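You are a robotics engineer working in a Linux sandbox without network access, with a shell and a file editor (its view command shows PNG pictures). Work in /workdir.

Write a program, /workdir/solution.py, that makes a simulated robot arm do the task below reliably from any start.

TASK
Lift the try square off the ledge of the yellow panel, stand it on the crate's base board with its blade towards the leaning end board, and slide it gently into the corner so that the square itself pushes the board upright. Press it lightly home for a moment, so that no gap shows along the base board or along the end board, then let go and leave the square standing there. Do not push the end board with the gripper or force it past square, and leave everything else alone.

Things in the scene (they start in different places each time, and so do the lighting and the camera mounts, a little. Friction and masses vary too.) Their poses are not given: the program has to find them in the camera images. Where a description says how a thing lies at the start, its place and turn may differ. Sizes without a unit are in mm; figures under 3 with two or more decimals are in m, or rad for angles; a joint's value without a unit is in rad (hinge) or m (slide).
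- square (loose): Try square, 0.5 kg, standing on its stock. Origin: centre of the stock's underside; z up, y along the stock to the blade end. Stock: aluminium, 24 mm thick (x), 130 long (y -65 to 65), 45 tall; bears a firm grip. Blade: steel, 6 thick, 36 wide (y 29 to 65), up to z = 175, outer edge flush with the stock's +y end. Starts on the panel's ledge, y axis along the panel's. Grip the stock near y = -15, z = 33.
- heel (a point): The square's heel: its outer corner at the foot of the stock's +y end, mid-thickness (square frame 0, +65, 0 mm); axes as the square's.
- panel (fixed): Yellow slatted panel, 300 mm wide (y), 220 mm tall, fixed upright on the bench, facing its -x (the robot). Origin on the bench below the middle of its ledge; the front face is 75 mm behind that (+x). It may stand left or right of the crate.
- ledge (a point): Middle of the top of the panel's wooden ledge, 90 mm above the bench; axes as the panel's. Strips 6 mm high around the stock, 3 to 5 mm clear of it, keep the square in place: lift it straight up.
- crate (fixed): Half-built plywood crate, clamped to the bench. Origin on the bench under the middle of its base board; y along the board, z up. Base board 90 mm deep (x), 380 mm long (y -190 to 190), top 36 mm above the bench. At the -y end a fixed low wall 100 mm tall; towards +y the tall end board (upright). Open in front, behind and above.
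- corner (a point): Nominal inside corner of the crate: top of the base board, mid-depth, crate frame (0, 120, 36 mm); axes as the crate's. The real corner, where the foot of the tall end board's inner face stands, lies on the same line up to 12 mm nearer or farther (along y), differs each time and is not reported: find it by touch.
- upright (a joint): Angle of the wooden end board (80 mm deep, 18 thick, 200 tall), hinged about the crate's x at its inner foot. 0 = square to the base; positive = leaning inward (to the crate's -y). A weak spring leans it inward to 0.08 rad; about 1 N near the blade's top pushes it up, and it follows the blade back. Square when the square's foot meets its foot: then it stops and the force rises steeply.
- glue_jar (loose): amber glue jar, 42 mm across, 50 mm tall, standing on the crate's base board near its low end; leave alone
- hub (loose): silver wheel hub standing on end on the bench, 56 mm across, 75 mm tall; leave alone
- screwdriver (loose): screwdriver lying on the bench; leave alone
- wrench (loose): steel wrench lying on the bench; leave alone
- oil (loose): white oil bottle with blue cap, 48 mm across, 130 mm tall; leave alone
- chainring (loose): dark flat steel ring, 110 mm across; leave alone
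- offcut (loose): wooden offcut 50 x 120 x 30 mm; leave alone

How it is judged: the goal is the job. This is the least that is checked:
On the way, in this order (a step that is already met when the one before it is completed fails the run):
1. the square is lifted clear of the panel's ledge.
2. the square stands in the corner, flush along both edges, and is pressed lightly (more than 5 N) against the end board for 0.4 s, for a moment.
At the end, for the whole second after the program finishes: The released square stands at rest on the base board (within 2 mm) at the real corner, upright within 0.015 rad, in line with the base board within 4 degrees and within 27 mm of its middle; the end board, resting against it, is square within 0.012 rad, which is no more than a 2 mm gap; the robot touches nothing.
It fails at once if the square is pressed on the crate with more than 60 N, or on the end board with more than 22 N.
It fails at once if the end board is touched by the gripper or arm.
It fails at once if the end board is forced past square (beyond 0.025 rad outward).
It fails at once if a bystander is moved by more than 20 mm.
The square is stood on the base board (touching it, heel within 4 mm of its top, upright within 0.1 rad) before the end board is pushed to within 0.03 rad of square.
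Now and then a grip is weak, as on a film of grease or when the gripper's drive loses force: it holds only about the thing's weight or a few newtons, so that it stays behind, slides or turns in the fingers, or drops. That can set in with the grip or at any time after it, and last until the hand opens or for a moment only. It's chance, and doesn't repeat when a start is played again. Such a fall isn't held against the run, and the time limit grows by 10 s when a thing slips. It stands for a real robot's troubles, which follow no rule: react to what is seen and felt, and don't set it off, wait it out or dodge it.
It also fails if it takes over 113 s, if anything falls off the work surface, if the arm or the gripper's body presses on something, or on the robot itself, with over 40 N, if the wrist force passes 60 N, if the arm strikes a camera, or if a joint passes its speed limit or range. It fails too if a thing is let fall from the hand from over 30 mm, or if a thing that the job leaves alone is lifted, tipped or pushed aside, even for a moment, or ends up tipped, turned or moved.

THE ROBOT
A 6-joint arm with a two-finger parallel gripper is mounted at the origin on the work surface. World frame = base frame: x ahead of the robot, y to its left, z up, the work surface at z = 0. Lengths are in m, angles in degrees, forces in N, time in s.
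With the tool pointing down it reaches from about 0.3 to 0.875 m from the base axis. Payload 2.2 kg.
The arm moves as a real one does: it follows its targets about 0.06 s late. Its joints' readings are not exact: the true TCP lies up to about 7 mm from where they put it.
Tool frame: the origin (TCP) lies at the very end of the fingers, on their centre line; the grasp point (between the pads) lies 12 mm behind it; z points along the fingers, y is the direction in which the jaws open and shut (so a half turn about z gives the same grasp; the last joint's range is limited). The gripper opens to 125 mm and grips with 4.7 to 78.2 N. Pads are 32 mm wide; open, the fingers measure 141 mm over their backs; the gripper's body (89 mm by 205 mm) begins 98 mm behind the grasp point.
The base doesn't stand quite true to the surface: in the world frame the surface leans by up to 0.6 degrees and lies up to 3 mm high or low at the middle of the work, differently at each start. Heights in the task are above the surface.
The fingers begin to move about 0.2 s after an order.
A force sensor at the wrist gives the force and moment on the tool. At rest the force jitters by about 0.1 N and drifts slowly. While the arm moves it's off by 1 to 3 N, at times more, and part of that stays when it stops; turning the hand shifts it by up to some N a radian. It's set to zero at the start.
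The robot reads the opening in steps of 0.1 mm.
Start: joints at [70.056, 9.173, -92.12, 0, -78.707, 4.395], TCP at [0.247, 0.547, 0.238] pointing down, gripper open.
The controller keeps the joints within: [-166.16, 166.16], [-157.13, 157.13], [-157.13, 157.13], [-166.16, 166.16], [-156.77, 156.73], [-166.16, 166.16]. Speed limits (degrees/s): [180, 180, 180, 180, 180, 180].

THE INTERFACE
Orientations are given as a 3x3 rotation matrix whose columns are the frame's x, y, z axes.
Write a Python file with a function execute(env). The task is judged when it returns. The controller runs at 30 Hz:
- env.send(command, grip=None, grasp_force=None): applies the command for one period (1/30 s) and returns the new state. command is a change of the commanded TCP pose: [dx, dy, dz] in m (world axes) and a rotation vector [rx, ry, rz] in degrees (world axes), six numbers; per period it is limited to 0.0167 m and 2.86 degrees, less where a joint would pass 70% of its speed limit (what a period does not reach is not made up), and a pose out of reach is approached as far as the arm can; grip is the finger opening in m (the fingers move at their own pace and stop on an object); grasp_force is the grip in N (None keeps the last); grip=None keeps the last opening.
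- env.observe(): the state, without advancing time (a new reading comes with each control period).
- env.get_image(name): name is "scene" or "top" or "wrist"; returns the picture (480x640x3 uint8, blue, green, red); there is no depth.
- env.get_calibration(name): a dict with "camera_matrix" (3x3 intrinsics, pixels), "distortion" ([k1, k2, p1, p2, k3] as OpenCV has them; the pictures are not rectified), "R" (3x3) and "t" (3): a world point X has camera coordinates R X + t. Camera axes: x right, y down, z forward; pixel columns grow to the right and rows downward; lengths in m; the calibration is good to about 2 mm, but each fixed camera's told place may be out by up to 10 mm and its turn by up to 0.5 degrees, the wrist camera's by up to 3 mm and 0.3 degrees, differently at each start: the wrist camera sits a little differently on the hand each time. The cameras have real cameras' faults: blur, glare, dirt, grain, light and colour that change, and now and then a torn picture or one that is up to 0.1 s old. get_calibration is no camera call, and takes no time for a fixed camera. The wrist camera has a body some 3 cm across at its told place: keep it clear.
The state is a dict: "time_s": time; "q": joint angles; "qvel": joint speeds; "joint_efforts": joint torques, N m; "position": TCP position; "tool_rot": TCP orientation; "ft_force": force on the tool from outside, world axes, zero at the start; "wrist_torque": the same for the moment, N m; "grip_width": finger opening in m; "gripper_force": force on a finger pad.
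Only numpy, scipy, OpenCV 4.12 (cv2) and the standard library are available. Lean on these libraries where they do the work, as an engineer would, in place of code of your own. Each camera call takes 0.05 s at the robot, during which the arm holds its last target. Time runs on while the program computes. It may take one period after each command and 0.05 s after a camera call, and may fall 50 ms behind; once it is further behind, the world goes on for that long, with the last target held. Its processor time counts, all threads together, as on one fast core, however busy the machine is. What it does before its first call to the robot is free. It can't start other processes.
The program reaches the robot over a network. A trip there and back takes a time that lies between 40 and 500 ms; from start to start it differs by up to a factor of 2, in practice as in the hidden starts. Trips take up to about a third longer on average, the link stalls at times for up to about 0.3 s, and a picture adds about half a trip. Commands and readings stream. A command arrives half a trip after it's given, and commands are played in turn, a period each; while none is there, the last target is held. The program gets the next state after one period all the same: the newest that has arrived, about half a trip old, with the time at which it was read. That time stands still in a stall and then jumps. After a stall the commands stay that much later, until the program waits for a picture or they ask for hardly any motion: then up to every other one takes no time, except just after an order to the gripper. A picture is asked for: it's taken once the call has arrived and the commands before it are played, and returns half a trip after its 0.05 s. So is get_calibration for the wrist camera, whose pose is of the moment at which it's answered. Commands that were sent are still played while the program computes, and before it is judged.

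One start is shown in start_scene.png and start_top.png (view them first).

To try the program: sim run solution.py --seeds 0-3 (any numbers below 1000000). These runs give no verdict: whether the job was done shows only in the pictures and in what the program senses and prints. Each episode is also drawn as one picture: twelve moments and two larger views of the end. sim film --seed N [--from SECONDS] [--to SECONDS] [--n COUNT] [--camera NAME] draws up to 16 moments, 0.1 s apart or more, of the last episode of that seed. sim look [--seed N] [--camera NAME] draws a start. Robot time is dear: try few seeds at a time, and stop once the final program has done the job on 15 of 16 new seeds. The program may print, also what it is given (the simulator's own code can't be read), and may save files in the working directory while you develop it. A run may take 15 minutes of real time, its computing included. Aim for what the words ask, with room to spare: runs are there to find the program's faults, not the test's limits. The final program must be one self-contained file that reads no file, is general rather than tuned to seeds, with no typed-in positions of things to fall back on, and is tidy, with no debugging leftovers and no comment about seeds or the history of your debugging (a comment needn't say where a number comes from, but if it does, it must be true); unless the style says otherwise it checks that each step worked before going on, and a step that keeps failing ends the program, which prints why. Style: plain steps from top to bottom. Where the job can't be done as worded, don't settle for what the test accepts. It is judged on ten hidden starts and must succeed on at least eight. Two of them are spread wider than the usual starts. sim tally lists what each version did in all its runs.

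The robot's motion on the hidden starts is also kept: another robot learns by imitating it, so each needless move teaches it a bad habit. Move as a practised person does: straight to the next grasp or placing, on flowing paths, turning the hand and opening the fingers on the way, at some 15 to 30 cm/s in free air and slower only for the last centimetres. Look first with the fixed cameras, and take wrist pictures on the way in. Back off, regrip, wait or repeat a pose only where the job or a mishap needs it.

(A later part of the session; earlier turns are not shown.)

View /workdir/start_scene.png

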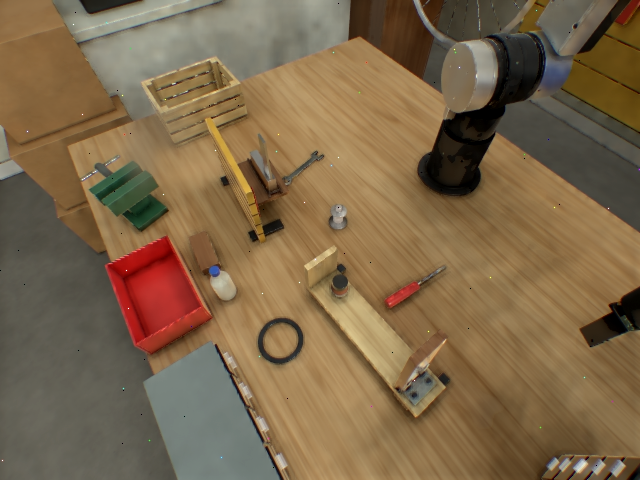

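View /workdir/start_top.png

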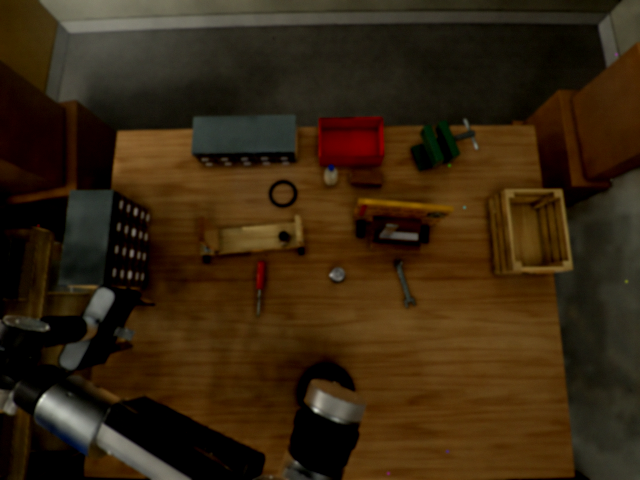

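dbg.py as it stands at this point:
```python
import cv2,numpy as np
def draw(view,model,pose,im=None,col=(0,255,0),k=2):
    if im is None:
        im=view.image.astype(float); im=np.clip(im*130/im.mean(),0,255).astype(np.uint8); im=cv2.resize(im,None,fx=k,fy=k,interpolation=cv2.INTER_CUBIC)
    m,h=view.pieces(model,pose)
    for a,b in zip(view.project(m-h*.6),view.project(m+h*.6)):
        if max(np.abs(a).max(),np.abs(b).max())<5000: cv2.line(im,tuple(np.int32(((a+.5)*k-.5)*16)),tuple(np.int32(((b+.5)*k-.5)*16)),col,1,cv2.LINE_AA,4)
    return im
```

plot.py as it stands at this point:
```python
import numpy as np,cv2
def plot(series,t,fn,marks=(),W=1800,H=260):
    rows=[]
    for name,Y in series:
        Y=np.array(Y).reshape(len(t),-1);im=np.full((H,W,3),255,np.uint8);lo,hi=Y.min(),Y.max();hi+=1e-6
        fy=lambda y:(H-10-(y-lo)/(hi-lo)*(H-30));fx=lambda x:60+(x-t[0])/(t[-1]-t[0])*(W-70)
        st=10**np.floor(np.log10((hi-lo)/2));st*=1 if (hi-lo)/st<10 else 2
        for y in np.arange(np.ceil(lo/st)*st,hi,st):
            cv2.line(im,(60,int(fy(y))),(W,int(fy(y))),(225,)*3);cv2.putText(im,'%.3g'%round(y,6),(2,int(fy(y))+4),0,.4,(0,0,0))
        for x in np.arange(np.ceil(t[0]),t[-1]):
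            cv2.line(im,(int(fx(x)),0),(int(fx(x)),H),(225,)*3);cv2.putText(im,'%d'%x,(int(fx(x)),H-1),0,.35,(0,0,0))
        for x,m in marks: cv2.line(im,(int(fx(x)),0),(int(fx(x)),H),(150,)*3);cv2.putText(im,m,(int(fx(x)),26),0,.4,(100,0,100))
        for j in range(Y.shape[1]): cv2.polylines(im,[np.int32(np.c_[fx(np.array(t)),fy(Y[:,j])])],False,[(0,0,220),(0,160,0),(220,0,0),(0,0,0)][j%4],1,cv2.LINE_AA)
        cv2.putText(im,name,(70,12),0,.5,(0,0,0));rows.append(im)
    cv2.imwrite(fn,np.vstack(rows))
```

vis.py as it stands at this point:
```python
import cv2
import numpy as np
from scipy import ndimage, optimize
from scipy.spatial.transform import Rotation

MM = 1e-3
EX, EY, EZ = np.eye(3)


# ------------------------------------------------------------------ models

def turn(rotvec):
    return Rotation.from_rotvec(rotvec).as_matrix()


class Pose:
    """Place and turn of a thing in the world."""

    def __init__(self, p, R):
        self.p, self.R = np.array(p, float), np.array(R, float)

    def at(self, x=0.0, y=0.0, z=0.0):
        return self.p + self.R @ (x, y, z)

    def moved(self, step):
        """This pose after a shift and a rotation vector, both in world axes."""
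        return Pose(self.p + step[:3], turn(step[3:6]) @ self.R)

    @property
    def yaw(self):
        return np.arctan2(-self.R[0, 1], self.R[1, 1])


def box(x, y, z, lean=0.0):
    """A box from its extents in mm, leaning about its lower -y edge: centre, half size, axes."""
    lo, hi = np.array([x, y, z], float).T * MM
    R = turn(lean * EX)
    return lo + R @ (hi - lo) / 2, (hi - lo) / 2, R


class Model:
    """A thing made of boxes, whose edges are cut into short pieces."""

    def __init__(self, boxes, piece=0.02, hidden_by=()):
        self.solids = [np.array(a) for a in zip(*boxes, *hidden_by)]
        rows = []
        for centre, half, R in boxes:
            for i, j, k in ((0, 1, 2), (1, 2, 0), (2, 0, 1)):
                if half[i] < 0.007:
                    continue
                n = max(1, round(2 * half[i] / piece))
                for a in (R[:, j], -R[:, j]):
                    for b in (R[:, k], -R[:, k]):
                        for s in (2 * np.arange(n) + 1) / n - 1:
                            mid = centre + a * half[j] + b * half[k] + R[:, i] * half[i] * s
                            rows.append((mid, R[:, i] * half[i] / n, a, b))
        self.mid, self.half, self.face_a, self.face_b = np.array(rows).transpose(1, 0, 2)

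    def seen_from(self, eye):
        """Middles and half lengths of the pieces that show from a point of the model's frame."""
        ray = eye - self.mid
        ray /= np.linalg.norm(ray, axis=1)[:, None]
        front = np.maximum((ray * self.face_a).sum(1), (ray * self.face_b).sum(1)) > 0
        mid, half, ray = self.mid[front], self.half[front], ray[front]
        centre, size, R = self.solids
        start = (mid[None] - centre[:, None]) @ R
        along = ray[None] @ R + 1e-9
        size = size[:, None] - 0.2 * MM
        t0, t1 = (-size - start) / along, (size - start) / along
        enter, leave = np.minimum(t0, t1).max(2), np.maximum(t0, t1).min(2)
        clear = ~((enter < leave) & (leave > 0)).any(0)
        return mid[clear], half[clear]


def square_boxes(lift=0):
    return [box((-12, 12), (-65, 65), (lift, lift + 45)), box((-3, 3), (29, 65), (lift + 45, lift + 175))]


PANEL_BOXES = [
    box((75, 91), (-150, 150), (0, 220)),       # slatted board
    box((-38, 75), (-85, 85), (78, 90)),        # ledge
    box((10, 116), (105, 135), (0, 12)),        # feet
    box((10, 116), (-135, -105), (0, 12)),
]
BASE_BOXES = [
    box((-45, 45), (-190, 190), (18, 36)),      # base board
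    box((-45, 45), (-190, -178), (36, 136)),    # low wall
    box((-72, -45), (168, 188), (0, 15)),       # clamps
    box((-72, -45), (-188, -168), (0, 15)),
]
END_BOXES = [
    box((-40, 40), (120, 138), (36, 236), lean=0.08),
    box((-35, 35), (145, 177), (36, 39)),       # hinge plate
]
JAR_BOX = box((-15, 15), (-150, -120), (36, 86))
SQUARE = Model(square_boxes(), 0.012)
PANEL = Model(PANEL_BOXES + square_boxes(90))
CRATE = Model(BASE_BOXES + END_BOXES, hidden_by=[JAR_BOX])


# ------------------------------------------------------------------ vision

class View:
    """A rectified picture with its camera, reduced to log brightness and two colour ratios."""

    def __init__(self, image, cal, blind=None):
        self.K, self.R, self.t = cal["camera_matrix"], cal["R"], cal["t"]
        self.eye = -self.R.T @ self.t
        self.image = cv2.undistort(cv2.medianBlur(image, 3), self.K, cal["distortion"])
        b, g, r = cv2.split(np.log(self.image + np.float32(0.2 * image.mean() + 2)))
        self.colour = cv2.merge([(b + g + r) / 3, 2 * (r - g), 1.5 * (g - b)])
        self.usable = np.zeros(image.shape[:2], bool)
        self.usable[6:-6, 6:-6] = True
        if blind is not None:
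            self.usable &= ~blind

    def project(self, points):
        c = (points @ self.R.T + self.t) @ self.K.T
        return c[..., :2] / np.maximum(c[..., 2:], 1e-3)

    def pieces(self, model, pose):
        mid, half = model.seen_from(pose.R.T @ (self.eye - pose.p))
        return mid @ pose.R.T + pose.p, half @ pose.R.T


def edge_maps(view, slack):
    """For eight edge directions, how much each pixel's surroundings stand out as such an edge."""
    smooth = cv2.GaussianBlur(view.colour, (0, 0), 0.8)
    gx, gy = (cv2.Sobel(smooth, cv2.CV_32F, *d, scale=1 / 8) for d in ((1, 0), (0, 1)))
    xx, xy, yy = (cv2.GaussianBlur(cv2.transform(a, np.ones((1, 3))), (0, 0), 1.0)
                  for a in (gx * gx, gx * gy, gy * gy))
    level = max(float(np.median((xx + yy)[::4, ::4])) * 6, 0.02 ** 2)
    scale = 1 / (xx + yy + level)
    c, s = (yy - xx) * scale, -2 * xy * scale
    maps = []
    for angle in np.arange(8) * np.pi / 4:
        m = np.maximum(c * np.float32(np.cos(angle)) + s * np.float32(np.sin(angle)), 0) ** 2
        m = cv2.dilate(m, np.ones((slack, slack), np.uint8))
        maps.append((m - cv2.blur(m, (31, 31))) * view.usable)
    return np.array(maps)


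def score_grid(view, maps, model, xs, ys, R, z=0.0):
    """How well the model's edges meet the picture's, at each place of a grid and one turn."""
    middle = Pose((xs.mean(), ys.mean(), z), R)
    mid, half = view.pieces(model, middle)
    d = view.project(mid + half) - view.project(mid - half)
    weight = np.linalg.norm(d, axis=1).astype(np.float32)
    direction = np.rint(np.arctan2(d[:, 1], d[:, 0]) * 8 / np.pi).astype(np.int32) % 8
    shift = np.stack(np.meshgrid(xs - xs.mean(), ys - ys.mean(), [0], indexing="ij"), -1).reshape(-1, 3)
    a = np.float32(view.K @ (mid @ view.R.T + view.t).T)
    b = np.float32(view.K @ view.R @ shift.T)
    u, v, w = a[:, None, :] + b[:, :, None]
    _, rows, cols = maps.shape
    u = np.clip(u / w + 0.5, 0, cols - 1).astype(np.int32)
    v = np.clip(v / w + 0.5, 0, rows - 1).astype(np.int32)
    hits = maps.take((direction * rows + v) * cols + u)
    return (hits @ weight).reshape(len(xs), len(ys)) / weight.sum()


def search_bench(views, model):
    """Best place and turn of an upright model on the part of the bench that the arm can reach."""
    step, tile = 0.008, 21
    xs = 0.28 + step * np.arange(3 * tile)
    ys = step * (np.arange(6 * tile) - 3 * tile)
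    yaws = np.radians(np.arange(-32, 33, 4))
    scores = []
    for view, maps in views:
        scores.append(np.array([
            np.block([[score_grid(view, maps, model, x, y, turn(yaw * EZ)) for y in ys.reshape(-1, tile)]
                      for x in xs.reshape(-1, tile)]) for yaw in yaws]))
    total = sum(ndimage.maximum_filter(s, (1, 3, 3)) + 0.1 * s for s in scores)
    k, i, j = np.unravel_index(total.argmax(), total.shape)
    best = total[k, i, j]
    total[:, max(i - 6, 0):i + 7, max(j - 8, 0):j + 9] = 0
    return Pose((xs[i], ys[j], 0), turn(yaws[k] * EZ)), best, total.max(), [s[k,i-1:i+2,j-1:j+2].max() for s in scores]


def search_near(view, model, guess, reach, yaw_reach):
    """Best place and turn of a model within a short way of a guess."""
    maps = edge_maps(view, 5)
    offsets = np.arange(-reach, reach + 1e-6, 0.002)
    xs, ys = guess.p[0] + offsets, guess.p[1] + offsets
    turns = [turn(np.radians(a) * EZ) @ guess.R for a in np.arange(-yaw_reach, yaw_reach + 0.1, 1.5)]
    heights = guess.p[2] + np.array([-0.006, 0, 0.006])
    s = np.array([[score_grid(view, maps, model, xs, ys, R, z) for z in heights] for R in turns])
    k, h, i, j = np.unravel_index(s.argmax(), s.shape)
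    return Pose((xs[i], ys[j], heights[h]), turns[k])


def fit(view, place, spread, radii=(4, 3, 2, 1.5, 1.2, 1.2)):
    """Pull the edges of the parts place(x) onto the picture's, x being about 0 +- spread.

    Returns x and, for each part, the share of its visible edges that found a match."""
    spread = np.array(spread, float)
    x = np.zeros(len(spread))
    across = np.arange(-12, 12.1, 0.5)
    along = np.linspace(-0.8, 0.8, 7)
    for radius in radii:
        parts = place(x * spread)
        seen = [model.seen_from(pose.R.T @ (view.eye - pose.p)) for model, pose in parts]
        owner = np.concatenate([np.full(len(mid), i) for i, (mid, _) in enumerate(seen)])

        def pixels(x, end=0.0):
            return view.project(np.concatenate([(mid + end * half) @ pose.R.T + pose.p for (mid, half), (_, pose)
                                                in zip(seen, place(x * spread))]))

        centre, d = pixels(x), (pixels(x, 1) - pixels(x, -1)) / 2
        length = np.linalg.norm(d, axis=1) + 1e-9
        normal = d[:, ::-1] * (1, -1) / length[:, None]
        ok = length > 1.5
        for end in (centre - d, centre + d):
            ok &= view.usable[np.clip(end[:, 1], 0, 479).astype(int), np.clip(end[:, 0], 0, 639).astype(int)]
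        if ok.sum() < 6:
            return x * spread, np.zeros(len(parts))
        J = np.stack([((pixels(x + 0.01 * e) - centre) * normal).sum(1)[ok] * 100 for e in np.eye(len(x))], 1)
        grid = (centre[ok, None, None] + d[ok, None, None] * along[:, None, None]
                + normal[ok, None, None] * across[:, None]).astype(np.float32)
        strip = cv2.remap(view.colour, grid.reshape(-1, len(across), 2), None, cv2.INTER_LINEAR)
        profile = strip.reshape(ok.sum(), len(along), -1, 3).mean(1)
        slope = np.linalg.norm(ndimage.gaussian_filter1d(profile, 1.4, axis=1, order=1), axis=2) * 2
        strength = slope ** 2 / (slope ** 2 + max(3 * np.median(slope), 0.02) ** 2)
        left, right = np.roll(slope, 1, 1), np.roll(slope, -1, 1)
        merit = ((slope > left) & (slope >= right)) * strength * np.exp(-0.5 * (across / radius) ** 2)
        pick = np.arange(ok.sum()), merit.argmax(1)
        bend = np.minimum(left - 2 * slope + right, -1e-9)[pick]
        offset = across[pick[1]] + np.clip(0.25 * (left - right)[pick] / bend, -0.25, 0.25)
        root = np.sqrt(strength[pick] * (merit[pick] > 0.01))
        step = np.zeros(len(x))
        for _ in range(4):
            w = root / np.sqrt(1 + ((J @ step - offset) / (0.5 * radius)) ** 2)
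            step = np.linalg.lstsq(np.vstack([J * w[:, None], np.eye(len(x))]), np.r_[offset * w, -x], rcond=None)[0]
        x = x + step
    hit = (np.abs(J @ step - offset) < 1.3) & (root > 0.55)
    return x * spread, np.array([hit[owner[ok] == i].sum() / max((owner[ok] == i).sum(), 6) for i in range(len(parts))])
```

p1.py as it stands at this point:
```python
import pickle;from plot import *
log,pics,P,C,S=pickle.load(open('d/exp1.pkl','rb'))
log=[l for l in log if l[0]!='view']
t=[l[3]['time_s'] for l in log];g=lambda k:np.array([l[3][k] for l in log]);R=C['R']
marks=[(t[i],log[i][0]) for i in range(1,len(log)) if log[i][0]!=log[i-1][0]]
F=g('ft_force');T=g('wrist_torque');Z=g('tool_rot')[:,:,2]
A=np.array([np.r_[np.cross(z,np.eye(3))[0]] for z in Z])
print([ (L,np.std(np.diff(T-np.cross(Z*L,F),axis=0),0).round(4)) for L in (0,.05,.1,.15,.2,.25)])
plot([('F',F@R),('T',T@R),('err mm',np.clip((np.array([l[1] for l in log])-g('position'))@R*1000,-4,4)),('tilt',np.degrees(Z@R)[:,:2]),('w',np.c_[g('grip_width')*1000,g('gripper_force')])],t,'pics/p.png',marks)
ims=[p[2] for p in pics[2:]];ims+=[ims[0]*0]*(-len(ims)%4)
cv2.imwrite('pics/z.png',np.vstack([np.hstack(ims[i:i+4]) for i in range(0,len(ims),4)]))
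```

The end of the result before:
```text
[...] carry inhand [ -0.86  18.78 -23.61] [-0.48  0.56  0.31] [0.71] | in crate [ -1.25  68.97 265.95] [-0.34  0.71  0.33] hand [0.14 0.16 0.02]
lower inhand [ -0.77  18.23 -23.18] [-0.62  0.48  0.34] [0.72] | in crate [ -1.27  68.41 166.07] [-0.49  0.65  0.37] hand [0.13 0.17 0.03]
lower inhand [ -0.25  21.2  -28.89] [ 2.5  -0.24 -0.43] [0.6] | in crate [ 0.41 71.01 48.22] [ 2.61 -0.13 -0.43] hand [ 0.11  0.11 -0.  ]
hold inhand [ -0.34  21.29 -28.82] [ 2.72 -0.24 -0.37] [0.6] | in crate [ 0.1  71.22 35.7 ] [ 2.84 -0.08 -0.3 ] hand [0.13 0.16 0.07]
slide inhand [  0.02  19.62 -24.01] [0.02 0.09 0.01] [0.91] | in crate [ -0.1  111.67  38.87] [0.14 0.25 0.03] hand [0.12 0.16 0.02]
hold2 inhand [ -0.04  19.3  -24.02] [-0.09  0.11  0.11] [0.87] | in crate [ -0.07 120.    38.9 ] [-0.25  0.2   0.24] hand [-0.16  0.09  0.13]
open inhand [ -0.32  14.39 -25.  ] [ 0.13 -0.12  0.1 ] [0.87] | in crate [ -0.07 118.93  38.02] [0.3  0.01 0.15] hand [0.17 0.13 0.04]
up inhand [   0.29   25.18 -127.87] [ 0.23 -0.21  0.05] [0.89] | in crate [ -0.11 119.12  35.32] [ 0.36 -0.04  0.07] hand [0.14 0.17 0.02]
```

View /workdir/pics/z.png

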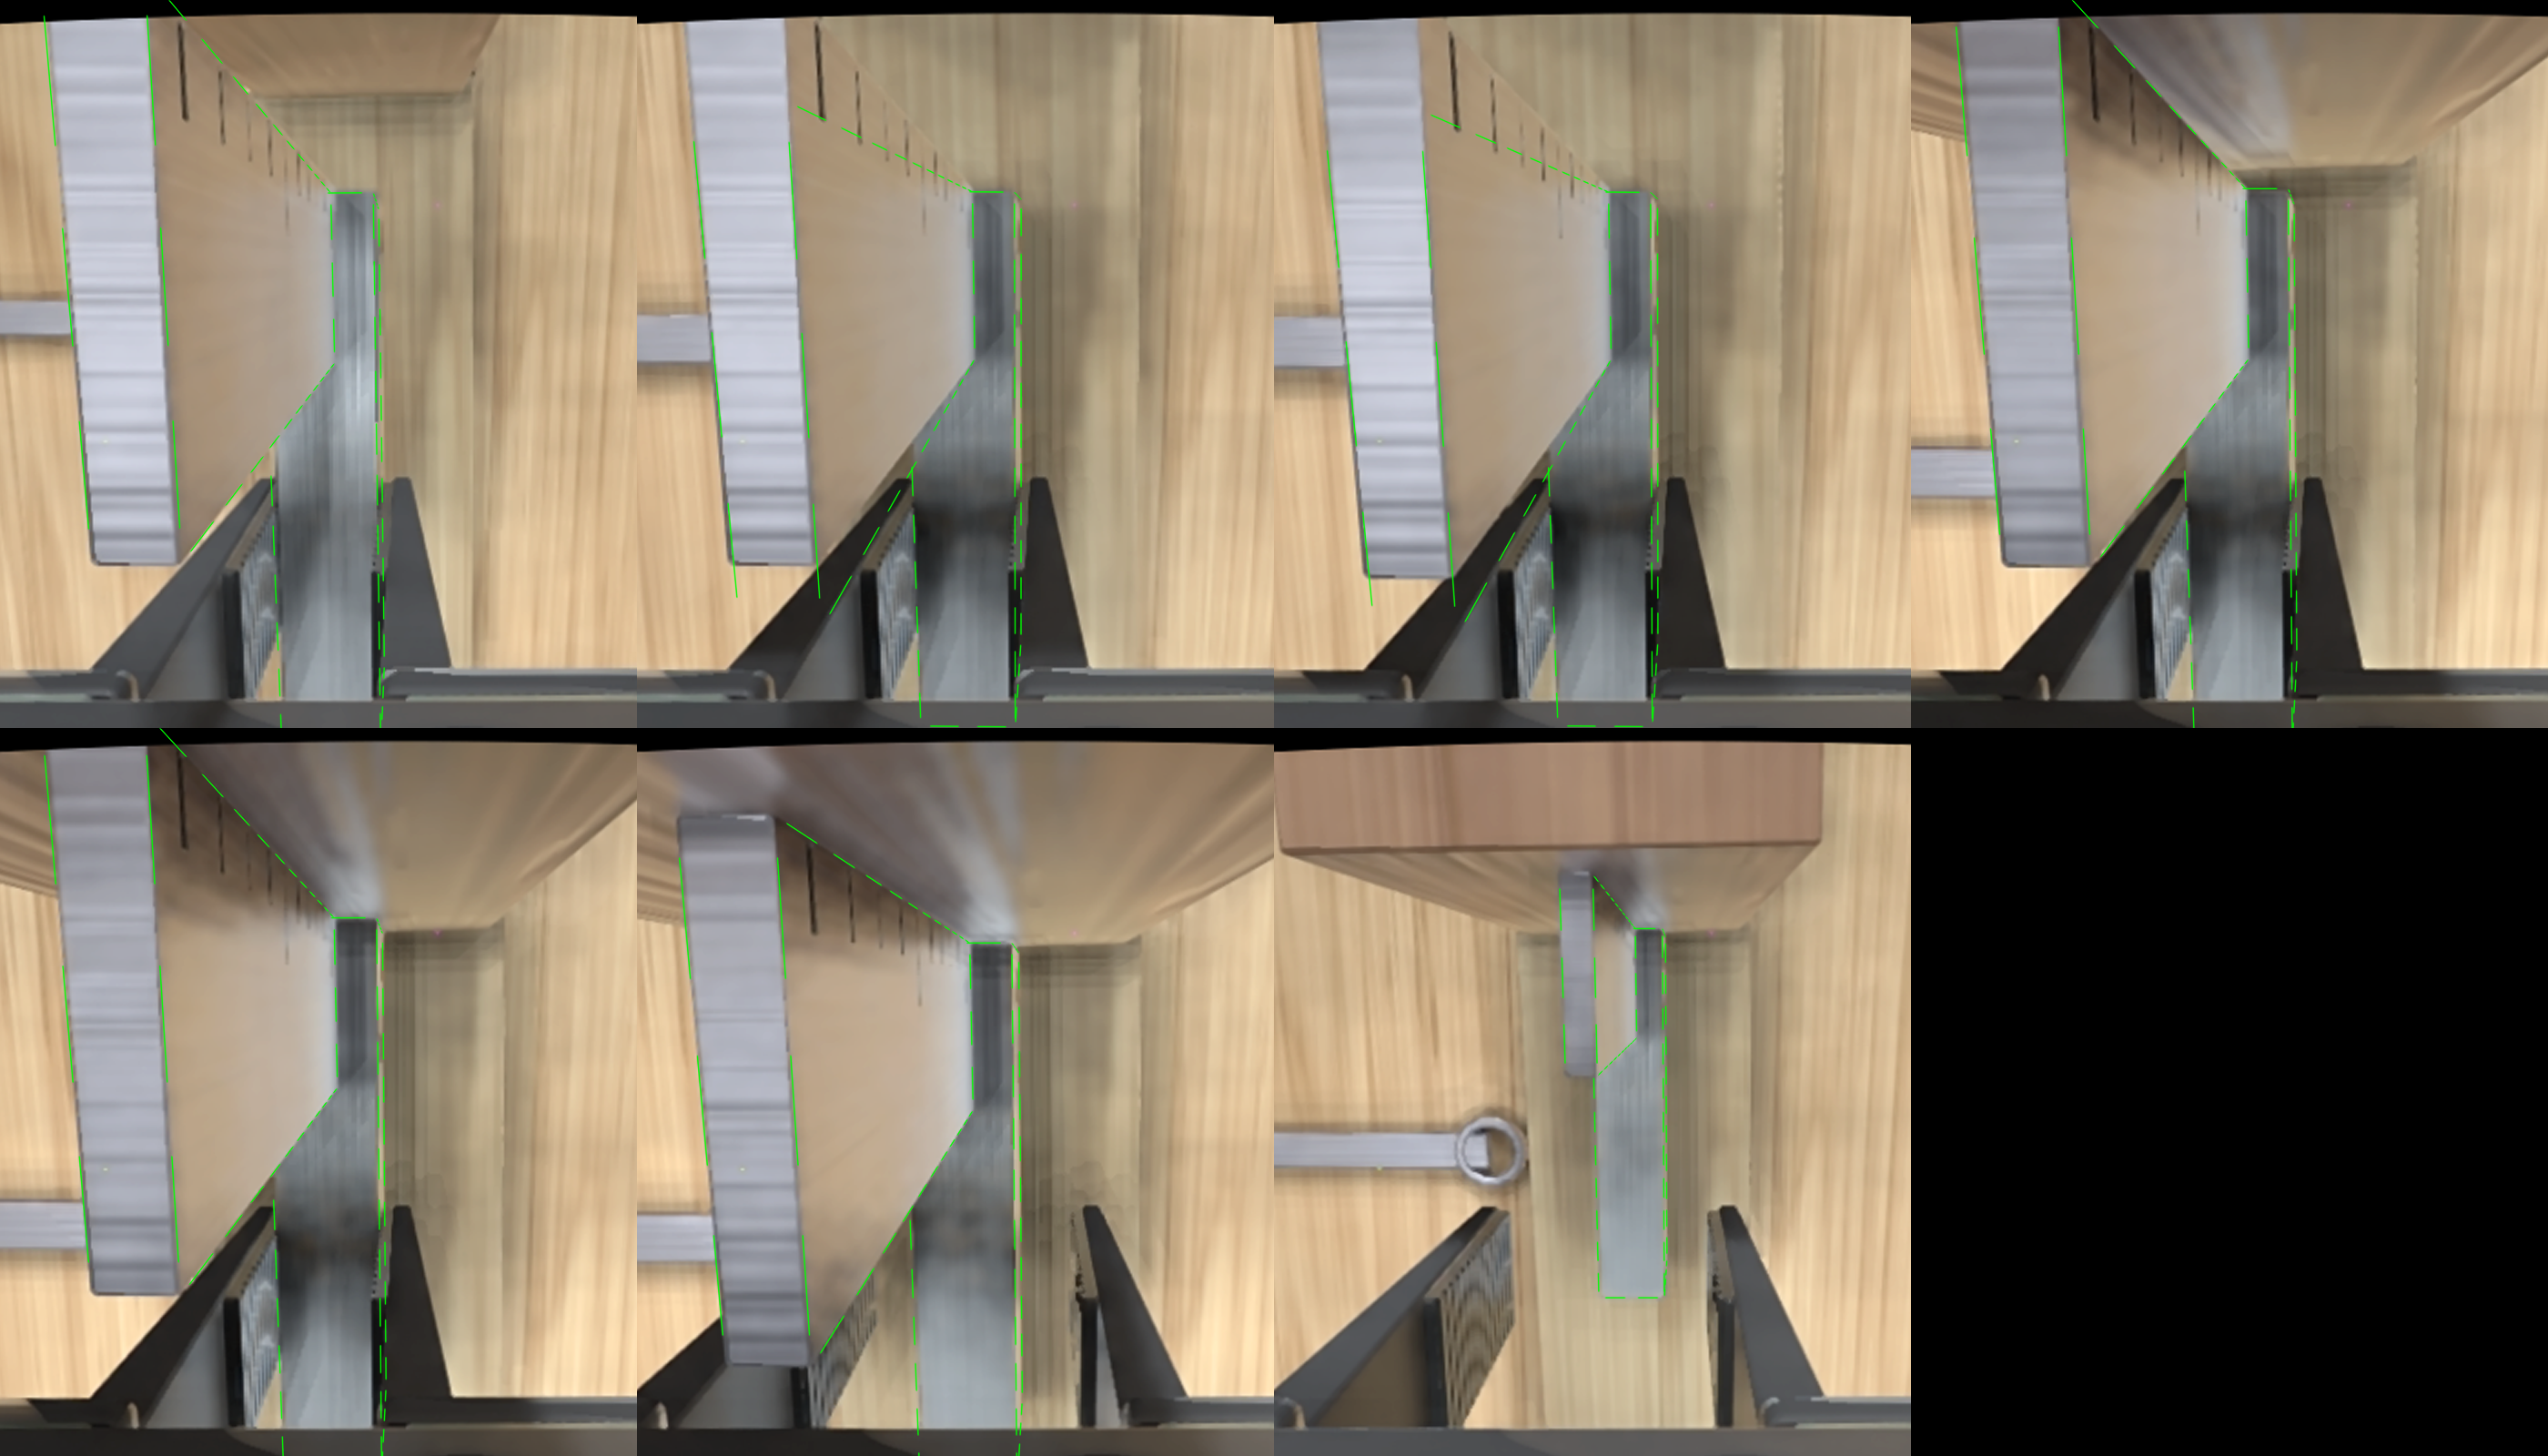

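```bash
cd /workdir; python3 - <<'E'
s=open('vis.py').read()
s=s.replace("if half[i] < 0.007:","if half[i] < shortest / 2:").replace("piece=0.02, hidden_by=()","piece=0.02, hidden_by=(), shortest=0.014")
a=s.index("SQUARE = Model(");b=s.index("# ------------------------------------------------------------------ vision")
s=s[:a]+'''SQUARE_BOXES = square_boxes()

SQUARE = Model(SQUARE_BOXES, 0.010, shortest=0.005)
PANEL = Model(PANEL_BOXES, hidden_by=square_boxes(90))
LOADED_PANEL = Model(PANEL_BOXES + square_boxes(90), 0.035)
CRATE = Model(BASE_BOXES + END_BOXES, 0.035, hidden_by=[JAR_BOX])
BASE = Model(BASE_BOXES, hidden_by=END_BOXES + [JAR_BOX])
END = Model(END_BOXES, 0.012, hidden_by=BASE_BOXES)


'''+s[b:]
s=s.replace('''        self.usable = np.zeros(image.shape[:2], bool)
        self.usable[6:-6, 6:-6] = True
        if blind is not None:
            self.usable &= ~blind
''','''        inside = cv2.undistort(np.ones(image.shape[:2], np.uint8), self.K, cal["distortion"])
        self.usable = cv2.erode(inside, np.ones((11, 11), np.uint8), borderValue=0) > 0

    def ignore(self, boxes, pose, margin=6):
        """Leave out the part of the picture that these boxes cover."""
        mask = np.zeros(self.usable.shape, np.uint8)
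        for centre, half, R in boxes:
            corners = (centre + (CUBE * half) @ R.T) @ pose.R.T + pose.p
            hull = cv2.convexHull(np.clip(self.project(corners), -5000, 5000).astype(np.int32))
            cv2.fillConvexPoly(mask, hull, 1)
            cv2.polylines(mask, [hull], True, 1, 2 * margin)
        self.usable = self.usable & (mask == 0)
''').replace("def __init__(self, image, cal, blind=None)","def __init__(self, image, cal)")
s=s.replace("EX, EY, EZ = np.eye(3)","EX, EY, EZ = np.eye(3)\nCUBE = np.array(list(np.ndindex(2, 2, 2))) * 2 - 1")
s=s.replace(", best, total.max(), [s[k,i-1:i+2,j-1:j+2].max() for s in scores]",", best / max(total.max(), 1e-6)")
s=s.replace('''    @property
    def yaw''','''    def __mul__(self, other):
        return Pose(self.at(*other.p), self.R @ other.R)

    def inverse(self):
        return Pose(-self.R.T @ self.p, self.R.T)

    def shifted(self, x=0.0, y=0.0, z=0.0):
        return Pose(self.at(x, y, z), self.R)

    @property
    def yaw''')
open('vis.py','w').write(s)
E
cat > main.py <<'E'


# ------------------------------------------------------------------ the arm

DT = 1 / 30
# The hand's frame sits at the TCP with the axes of a square held upright: x across the jaws,
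# y towards the wrist camera, z up the fingers.
TOOL_TO_HAND = np.array([[0.0, 1, 0], [1, 0, 0], [0, 0, -1]])
HOLD = Pose((0, 0.021, -0.025), np.eye(3))      # the square in the hand
OPEN, FIRM, LIGHT = 0.055, 75.0, 22.0


class Failed(Exception):
    """A step keeps failing."""


class Arm:
    def __init__(self, env):
        self.env = env
        self.camera = env.get_calibration("wrist")
        self.states = [env.observe()]
        self.target = self.hand
        self.mount = self.hand.inverse() * Pose(self.camera["t"], self.camera["R"]).inverse()
        self.tare()

    @property
    def hand(self):
        return Pose(self.states[-1]["position"], self.states[-1]["tool_rot"] @ TOOL_TO_HAND)

    def recent(self, key, n=3):
        return np.median([s[key] for s in self.states[-n:]], axis=0)

    def tare(self):
        self.zero_force, self.zero_moment = self.recent("ft_force"), self.recent("wrist_torque")

    def force(self, n=3):
        return self.recent("ft_force", n) - self.zero_force

    def moment(self, n=3):
        return self.recent("wrist_torque", n) - self.zero_moment

    def send(self, pose, **gripper):
        """Command a pose for one period; tells whether a new reading has come."""
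        rotvec = Rotation.from_matrix(pose.R @ self.target.R.T).as_rotvec(degrees=True)
        state = self.env.send(np.r_[pose.p - self.target.p, rotvec], **gripper)
        self.target = pose
        fresh = state["time_s"] > self.states[-1]["time_s"]
        if fresh:
            self.states.append(state)
        return fresh

    def wait(self, seconds, until=None, **gripper):
        for _ in range(round(seconds / DT)):
            self.send(self.target, **gripper)
            if until and until():
                return True
        return False

    def move(self, legs, blend=0.5, until=None, **gripper):
        """Flow through (pose, speed) legs with rounded corners; True if until() cut the move short."""
        start = self.target
        knots, times = [np.r_[start.p, 0, 0, 0]], [0.0]
        for pose, speed in legs:
            knots.append(np.r_[pose.p, Rotation.from_matrix(pose.R @ start.R.T).as_rotvec()])
            d = knots[-1] - knots[-2]
            times.append(times[-1] + max(np.linalg.norm(d[:3]) / speed, np.linalg.norm(d[3:]) / 1.1, DT))
        window = np.hanning(round(blend / DT) + 2)[1:-1]
        t = DT * np.arange(2 - len(window), np.ceil(times[-1] / DT) + len(window))
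        path = np.stack([np.convolve(np.interp(t, times, k), window / window.sum(), "valid")
                         for k in np.transpose(knots)], 1)
        for before, point in zip([knots[0], *path], path):
            self.send(Pose(point[:3], turn(point[3:]) @ start.R), **gripper)
            if until and until():
                for share in np.linspace(1, 0, 5)[1:-1]:
                    self.send(self.target.moved(share * (point - before)))
                return True
        return False

    def look(self, free=True):
        """A wrist picture with the hand masked out. In free air, the arm rests on its target."""
        if free:
            self.wait(0.15)
        image = self.env.get_image("wrist")
        self.states.append(self.env.observe())
        if free:
            self.target = self.hand
        camera = (self.hand * self.mount).inverse()
        view = View(image, {**self.camera, "R": camera.R, "t": camera.p})
        gap = self.states[-1]["grip_width"] / MM / 2
        fingers = [box(sorted((side * gap, side * (gap + thick))), (-16, 16), z)
                   for side in (-1, 1) for thick, z in ((10, (0, 60)), (16, (60, 110)))]
        view.ignore(fingers + [box((-100, 100), (-20, 20), (108, 110))], self.hand)
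        return view


def upright(yaw):
    return turn(yaw * EZ)


# ------------------------------------------------------------------ finding things

def fit_panel(view, guess, spread):
    """The panel and the square on its ledge, and how well the square's edges matched."""
    def place(x):
        panel = guess.moved(x)
        return [(PANEL, panel), (SQUARE, Pose(panel.at(x[6], x[7], 0.09), turn(x[8] * EZ) @ panel.R))]
    x, match = fit(view, place, spread)
    (_, panel), (_, square) = place(x)
    return panel, square, match


def fit_crate(view, guess, offset, spread):
    """The crate, how far its corner is from the nominal one, and how well the edges matched."""
    best = None
    for start in offset + spread[6] * np.array([0, -1, 1]):
        def place(x):
            crate = guess.moved(x)
            return [(BASE, crate), (END, crate.shifted(y=start + x[6]))]
        x, match = fit(view, place, spread)
        if best is None or match.sum() > best[2].sum():
            best = guess.moved(x), start + x[6], match
    return best


def survey(env):
    """Find the panel and the crate with the fixed cameras."""
    for _ in range(3):
        views = [View(env.get_image(name), env.get_calibration(name)) for name in ("scene", "top")]
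        mapped = [(view, edge_maps(view, 3)) for view in views]
        panel, panel_lead = search_bench(mapped, LOADED_PANEL)
        crate, crate_lead = search_bench(mapped, CRATE)
        spread = [0.01, 0.01, 0.002, 0.003, 0.003, 0.05]
        for view in views:
            fine_panel, _, panel_match = fit_panel(view, panel, spread + [0.001, 0.001, 0.001])
            fine_crate, offset, crate_match = fit_crate(view, crate, 0.0, spread + [0.008])
            note('survey', panel=fine_panel, crate=fine_crate, offset=offset, q=np.r_[panel_lead, crate_lead, panel_match, crate_match])
            if min(panel_lead, crate_lead) > 1.15 and min(panel_match[0], crate_match.mean()) > 0.45:
                return fine_panel, fine_crate, float(np.clip(offset, -0.012, 0.012))
    raise Failed("the fixed cameras do not show the panel and the crate")


def find_on_ledge(arm, guess):
    for _ in range(3):
        view = arm.look()
        rough = search_near(view, LOADED_PANEL, guess, 0.026, 3)
        panel, square, match = fit_panel(view, rough, [0.01, 0.01, 0.01, 0.008, 0.008, 0.05, 0.003, 0.003, 0.02])
        note('ledge', view, [(PANEL, panel), (SQUARE, square)], panel=panel, rel=panel.inverse() * square, q=match)
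        if match.min() > 0.5:
            return panel, square
    raise Failed("the wrist camera does not show the square on the ledge")


def fit_square(view, guess, spread, radii=(6, 5, 4, 3, 2, 1.5, 1.2)):
    def place(x):
        return [(SQUARE, guess * Pose(x[:3], turn(x[3:])))]
    x, match = fit(view, place, spread, radii)
    return place(x)[0][1], match[0]


# ------------------------------------------------------------------ the steps

def over(square):
    """Where the hand looks down on a standing square, its fingertips above the blade."""
    return square.shifted(-0.004, -0.035, 0.198)


def grip(arm, square):
    """Come down on the stock, clear of the blade, and close the fingers."""
    hand = square * HOLD.inverse()
    arm.tare()
    note('down')
    if arm.move([(hand.shifted(0, -0.003, 0.025), 0.2), (hand, 0.07)], 0.4,
                until=lambda: arm.force()[2] > 8, grip=OPEN):
        return False
    arm.wait(0.1)
    note('close')
    arm.wait(0.1, grip=0.0, grasp_force=FIRM)
    return arm.wait(1.5, until=lambda: arm.recent("gripper_force", 4) > 0.8 * FIRM) and holding(arm)


def holding(arm):
    return abs(arm.recent("grip_width") - 0.024) < 0.003


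def carry(arm, panel, crate, offset):
    start = arm.target
    side = np.sign((panel.inverse() * crate).p[1])
    height = 0.215 if side > 0 else 0.262
    hover = crate.shifted(0, 0.120 + offset - 0.065 - 0.040, height) * HOLD.inverse()
    rise = hover.p[2] - start.p[2]
    lifted = start.shifted(z=0.025)
    clear = start.shifted(z=0.05)
    way = (panel.inverse() * hover).p
    reach = 0.2 if side > 0 else 0.11
    top = Pose(panel.at(min(0, way[0] * reach / abs(way[1])), side * reach, way[2] - (0.02 if side > 0 else 0)), start.R)
    note('carry')
    return not arm.move([(lifted, 0.045), (clear, 0.15), (top, 0.25), (hover, 0.25)], until=lambda: not holding(arm))


def set_down(arm, crate, offset, hold):
    stand = crate.shifted(0, 0.120 + offset - 0.065 - 0.024, 0.036) * hold.inverse()
    arm.tare()
    note('lower')

    def touched():
        near = arm.hand.p[2] < stand.p[2] + 0.007
        return arm.force()[2] > (2.0 if near else 10)
    return arm.move([(stand.shifted(z=0.03), 0.2), (stand.shifted(z=0.006), 0.08), (stand.shifted(z=-0.012), 0.004)], 0.4, until=touched)


def press_home(arm, crate, offset, hold):
    home = crate.shifted(0, 0.120 + offset - 0.065, 0.036) * hold.inverse()
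    ahead, up = crate.R[:, 1], crate.R[:, 2]
    note('slide')
    speed, drag = 0.0, []
    for _ in range(300):
        push, load = -arm.force() @ ahead, arm.force() @ up
        left = (home.p - arm.target.p) @ ahead
        if 0.004 < (home.p - arm.hand.p) @ ahead < 0.016:
            drag.append(push)
        wanted = 8.0 + (min(np.median(drag), 4.0) if drag else 2.0)
        if push > wanted - 1 and left < 0.012:
            break
        if left < -0.012:
            return False
        limit = np.clip((left - 0.002) / 0.4, 0.0035, 0.014)
        speed = min(speed + 0.002, limit, (0.0006 if left < 0.004 else 0.003) * (wanted - push))
        sink = np.clip(0.00015 * (6.0 - load), -0.002, 0.002)
        if not arm.send(arm.target.moved(np.r_[(speed * ahead - sink * up) * DT, 0, 0, 0]), grasp_force=LIGHT):
            speed = 0.0
    note('hold', left=left, wanted=wanted, got=(home.p - arm.hand.p) @ ahead)
    arm.wait(0.4)
    view = arm.look(free=False)
    sq, m = fit_square(view, arm.hand * hold, [0.002, 0.004, 0.003, 0.02, 0.01, 0.01])
    note('pressed', view, [(SQUARE, sq)], inhand=arm.hand.inverse() * sq, incrate=crate.inverse() * sq, q=m, F=crate.R.T @ arm.force(1))
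    return True


def execute(env):
    arm = Arm(env)
    panel, crate, offset = survey(env)
    square = panel.shifted(z=0.09)
    look = over(square)
    note('go')
    early = Pose(arm.target.p + 0.25 * (look.p - arm.target.p), arm.target.R)
    early.p[2] = look.p[2]
    arm.move([(early, 0.28), (look, 0.28)], 0.6, grip=OPEN)
    seen, square = find_on_ledge(arm, panel)
    crate = Pose(crate.p + seen.p - panel.p, upright(crate.yaw - panel.yaw) @ seen.R)
    panel = seen
    if not grip(arm, square):
        print('no grip'); return
    if not carry(arm, panel, crate, offset):
        print('lost'); arm.wait(1); arm.look(); env.get_image('scene'); env.get_image('top'); return
    view = arm.look()
    sq, m = fit_square(view, arm.hand * HOLD, [0.002, 0.003, 0.003, 0.02, 0.01, 0.01])
    hold = arm.hand.inverse() * sq
    view.ignore(SQUARE_BOXES, sq)
    c0 = crate
    crate, offset, match = fit_crate(view, crate, offset, [0.004, 0.004, 0.002, 0.002, 0.002, 0.01, 0.006])
    note('hover', view, [(SQUARE, sq), (BASE, crate), (END, crate.shifted(y=offset))], hold=hold, m=m, d=c0.inverse() * crate, offset=offset, q=match)
    if m < 0.5 or np.linalg.norm(hold.p - HOLD.p) > 0.006:
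        print('slipped'); env.get_image('scene'); env.get_image('top'); return
    hold = Pose(hold.p, np.eye(3))
    set_down(arm, crate, offset, hold)
    print('press', press_home(arm, crate, offset, hold))
    note('release')
    rest = Pose(arm.hand.p + 0.0005 * crate.R[:, 1], arm.target.R)
    arm.move([(rest, 0.02)], 0.15)
    arm.wait(1.5, until=lambda: arm.recent("grip_width") > 0.03, grip=OPEN)
    sq = arm.hand * hold
    view = arm.look(free=False)
    sq, m = fit_square(view, sq, [0.002, 0.004, 0.003, 0.02, 0.01, 0.01])
    note('released', view, [(SQUARE, sq)], inhand=arm.hand.inverse() * sq, incrate=crate.inverse() * sq, q=m)
    arm.move([(arm.target.shifted(0, -0.008, 0.10), 0.2)], 0.4)
    view = arm.look()
    sq, m = fit_square(view, sq, [0.002, 0.004, 0.003, 0.02, 0.01, 0.01])
    note('end', view, [(SQUARE, sq)], incrate=crate.inverse() * sq, q=m)
E
cat > harness.py <<'E'


import pickle, os, hashlib, traceback
from dbg import draw
_L=dict(log=[],pics=[],notes=[],draw=[],tag='')
def note(tag,view=None,parts=(),**k):
    _L['tag']=tag;t=_L['env'].observe()['time_s']
    def f(v):
        if isinstance(v,Pose): return '%s%s'%((v.p*1000).round(1),Rotation.from_matrix(v.R).as_rotvec(degrees=True).round(2))
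        return str(np.round(v,4 if np.ndim(v)==0 else 2))
    if k: print('%.1f'%t,tag,' '.join('%s=%s'%(a,f(b)) for a,b in k.items()))
    if view is not None: _L['draw'].append((tag,view.image,[(view.project(m-h*.6),view.project(m+h*.6)) for mo,p in parts for m,h in [view.pieces(mo,p)]],view.usable))
    _L['notes'].append((tag,t,{a:(b.__dict__ if isinstance(b,Pose) else b) for a,b in k.items()}))
class _Env:
    def __init__(s,e): s.e=e;s.c=np.zeros(3);s.n={};s.gf=None;s.weak=False
    def send(s,c,**k):
        s.n[_L['tag']]=s.n.get(_L['tag'],0)+1
        if k.get('grasp_force'): s.gf=k['grasp_force']
        if FAULT:
            tag,n,dur,force=FAULT
            if _L['tag']==tag and s.n[tag]==n: s.weak=dur;print('INJECT',FAULT)
            if s.weak:
                s.weak-=1;k['grasp_force']=force
                if (k.get('grip') or 0)>.03: s.weak=0
                if not s.weak: k['grasp_force']=s.gf
                if force<1: k['grasp_force']=s.gf;k['grip']=0.027 if s.weak else (k.get('grip') or 0.0)
        r=s.e.send(c,**k);s.c=s.c+c[:3];_L['log'].append((_L['tag'],s.c,r));return r
    def observe(s): return s.e.observe()
    def get_image(s,n):
        im=s.e.get_image(n);_L['pics'].append((_L['tag'],n,im,s.e.observe()));return im
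    def get_calibration(s,n):
        c=s.e.get_calibration(n);_L.setdefault('cal',{})[n]=c;_L.setdefault('cals',{})[n]=s.e.observe();return c
_execute=execute
def execute(env):
    np.set_printoptions(suppress=True,linewidth=200)
    _L['env']=env
    name=hashlib.md5(env.get_calibration('scene')['t'].tobytes()).hexdigest()[:4]
    name+='_%d'%len([f for f in os.listdir('d') if f.startswith('r_'+name)]);print('id',name)
    try: _execute(_Env(env))
    except Exception: print(traceback.format_exc())
    del _L['env'];pickle.dump(_L,open('d/r_%s.pkl'%name,'wb'))
E
sed -i '/from dbg import draw/d' harness.py
cat > mk.sh <<'E'
(cat vis.py main.py harness.py; echo "FAULT=${1:-None}") > run.py
E
cat > show.py <<'E'
import pickle,sys;from plot import *
ims=[]
for name in sys.argv[1:]:
  L=pickle.load(open('d/r_%s.pkl'%name,'rb'))
  for tag,im,segs,us in L['draw']:
    im=np.clip(im*(130/im.mean()),0,255);im[~us]*=.6;im=im.astype(np.uint8)
    for A,B in segs:
        for a,b in zip(A,B):
            if max(abs(a).max(),abs(b).max())<5000: cv2.line(im,tuple(np.int32(a*16)),tuple(np.int32(b*16)),(0,255,0),1,cv2.LINE_AA,4)
    cv2.putText(im,name+' '+tag,(5,470),0,.7,(255,255,255),2);ims.append(im)
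ims+=[ims[0]*0]*(-len(ims)%4)
cv2.imwrite('pics/z.png',np.vstack([np.hstack(ims[i:i+4]) for i in range(0,len(ims),4)]))
log=L['log'];off=log[[l[0] for l in log].index('down')];off=off[2]['position']-off[1]
log=[l for l in log if l[0] not in('go','')]
t=[l[2]['time_s'] for l in log];g=lambda k:np.array([l[2][k] for l in log]);H=np.array([[0,1,0],[1,0,0],[0,0,-1.]])
R=g('tool_rot')@H;loc=lambda v:np.einsum('nij,ni->nj',R,v)
marks=[(t[i],log[i][0]) for i in range(1,len(log)) if log[i][0]!=log[i-1][0]]
plot([('F',loc(g('ft_force'))),('T',loc(g('wrist_torque'))),('err mm',np.clip(loc(np.array([l[1] for l in log])+off-g('position'))*1000,-4,4)),('tilt',np.degrees(R[:,2,:2])),('w,gf,z/4',np.c_[g('grip_width')*1000,g('gripper_force'),g('position')[:,2]*250])],t,'pics/p.png',marks)
E
sh mk.sh; sim run run.py --seeds 0-3
```

```text
seed 0: ran (23.1 s, 0.72 s of it while the program computed)
  peaks (forces smoothed over 0.04 s; joint_speed as a share of its limit): {'wrist_N': 13.85, 'joint_speed': 0.31}
  printed:
    id 633b_0
    1.5 survey panel=[ 453.4 -141.7   -0.1][0.05 0.09 3.89] crate=[441.9 308.3   1. ][ 0.02  0.05 -8.36] offset=-0.0021 q=[3.06 2.27 0.84 0.76 0.68 0.88]
    5.2 ledge panel=[ 460.4 -133.8   -0.8][-0.14  0.39  4.82] rel=[ 1.3 -0.5 90. ][-0.   -0.    0.37] q=[0.88 0.83]
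    11.1 hover hold=[  0.3  22.5 -26.3][0.52 0.21 0.25] m=0.8222 d=[-1.  -0.  -0.4][ 0.02  0.06 -0.17] offset=-0.0082 q=[0.9  0.71]
    18.5 hold left=-0.0041 wanted=12.0 got=-0.0007
    19.3 pressed inhand=[  0.6  22.1 -26.5][0.45 0.23 0.03] incrate=[ 0.7 47.  36.3][0.08 0.31 0.03] q=0.9091 F=[ -0.54 -11.39   7.  ]
    press True
    20.4 released inhand=[ -0.5  20.5 -21.6][-0.14  1.02  0.28] incrate=[ 1.1 47.5 41.9][-0.02  0.89  0.28] q=0.7368
    21.7 end incrate=[-0.1 48.9 41.1][0.8  0.43 0.13] q=0.8254
seed 1: ran (24.17 s, 1.35 s of it while the program computed)
  peaks (forces smoothed over 0.04 s; joint_speed as a share of its limit): {'wrist_N': 12.9, 'joint_speed': 0.31}
  printed:
    id 2900_0
    2.4 survey panel=[462.1 350.6  -2.8][ 0.05  0.28 -1.56] crate=[ 451.  -171.    -1.8][-0.04  0.02  7.79] offset=-0.0073 q=[2.42 2.36 0.77 0.87 0.73 0.92]
    4.9 ledge panel=[449.7 353.8  -6.1][-0.2   1.11 -0.45] rel=[-1.4  1.8 90. ][ 0.    0.   -0.18] q=[0.69 0.92]
    11.4 hover hold=[ -1.8  19.3 -24.1][-0.16 -0.12  0.14] m=0.9167 d=[ 2.2 -0.2  0. ][-0.03 -0.02 -0.13] offset=-0.0078 q=[0.91 0.61]
    18.8 hold left=-0.0039 wanted=11.6979 got=-0.0013
    19.7 pressed inhand=[ -2.   19.4 -24. ][ 0.51 -0.08  0.04] incrate=[-0.4 48.6 37.2][ 0.29 -0.05 -0.02] q=0.9318 F=[  1.57 -13.06   3.13]
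    press True
    21.1 released inhand=[ -2.   18.3 -23.2][0.63 0.02 0.42] incrate=[-0.3 48.5 37.5][0.68 0.06 0.42] q=0.6949
    22.7 end incrate=[-0.5 49.  35.8][ 0.47 -0.15  0.2 ] q=0.8923
seed 2: ran (22.28 s, 0.73 s of it while the program computed)
  peaks (forces smoothed over 0.04 s; joint_speed as a share of its limit): {'wrist_N': 14.46, 'joint_speed': 0.25}
  printed:
    id ff85_0
    1.5 survey panel=[ 535.1 -120.3   -1.2][ 0.02  0.07 -7.72] crate=[512.5 336.5  -1. ][ 0.01  0.02 -7.11] offset=-0.0018 q=[2.76 2.21 0.8  0.89 0.73 0.78]
    5.3 ledge panel=[ 537.1 -131.3   -7.6][-0.02  0.19 -7.01] rel=[ 0.4  0.2 90. ][-0.   -0.    0.08] q=[0.84 0.88]
    11.2 hover hold=[  0.3  20.6 -24.3][0.5  0.05 0.29] m=1.0 d=[-2.4  0.2 -0.3][ 0.05  0.02 -0.01] offset=0.0046 q=[1.   0.94]
    17.6 hold left=-0.0029 wanted=12.0 got=0.0004
    18.3 pressed inhand=[  0.6  20.2 -24.6][ 0.45 -0.04 -0.12] incrate=[ 0.3 58.7 39.8][ 0.14  0.09 -0.15] q=0.8864 F=[  0.91 -11.28   7.35]
    press True
    19.5 released inhand=[  0.4  18.2 -25.1][ 0.12  0.11 -0.06] incrate=[ 0.5 58.1 39.7][ 0.2   0.06 -0.06] q=0.9138
    20.9 end incrate=[-0.1 59.  38.4][0.43 0.07 0.01] q=0.9365
seed 3: ran (23.29 s, 1.32 s of it while the program computed)
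  peaks (forces smoothed over 0.04 s; joint_speed as a share of its limit): {'wrist_N': 11.49, 'joint_speed': 0.27}
  printed:
    id 5c54_0
    2.0 survey panel=[485.  154.6  -0.7][-0.02 -0.06 -5.56] crate=[ 487.  -329.3   -1.6][-0.03 -0.01  1.11] offset=0.0122 q=[3.11 2.02 0.84 0.89 0.64 0.76]
    4.9 ledge panel=[479.2 155.8  -7.9][ 0.04  0.07 -4.9 ] rel=[-1.3 -0.6 90. ][-0.    0.    0.05] q=[0.89 0.94]
    11.0 hover hold=[ -1.1  19.2 -22.4][0.01 0.56 0.04] m=0.75 d=[ 2.3 -0.4 -0.6][-0.01 -0.04  0.55] offset=0.0123 q=[0.89 0.96]
    18.6 hold left=-0.0043 wanted=9.366 got=-0.0005
    19.4 pressed inhand=[ -0.3  19.3 -22.9][0.32 0.14 0.01] incrate=[ 0.3 67.9 38.5][ 0.06  0.14 -0.03] q=0.9545 F=[-0.75 -8.72  3.01]
    press True
    20.5 released inhand=[  0.3  17.4 -22.9][ 0.14 -0.19 -0.03] incrate=[ 0.5 66.9 38.2][ 0.22 -0.15 -0.07] q=0.9298
    21.9 end incrate=[-0.2 68.5 36.2][ 0.35 -0.05 -0.01] q=0.8594
seed 0 drawn, picture: /workdir/pics/film_18_0.png
seed 1 drawn, picture: /workdir/pics/film_18_1.png
seed 2 drawn, picture: /workdir/pics/film_18_2.png
seed 3 drawn, picture: /workdir/pics/film_18_3.png
4 run
```

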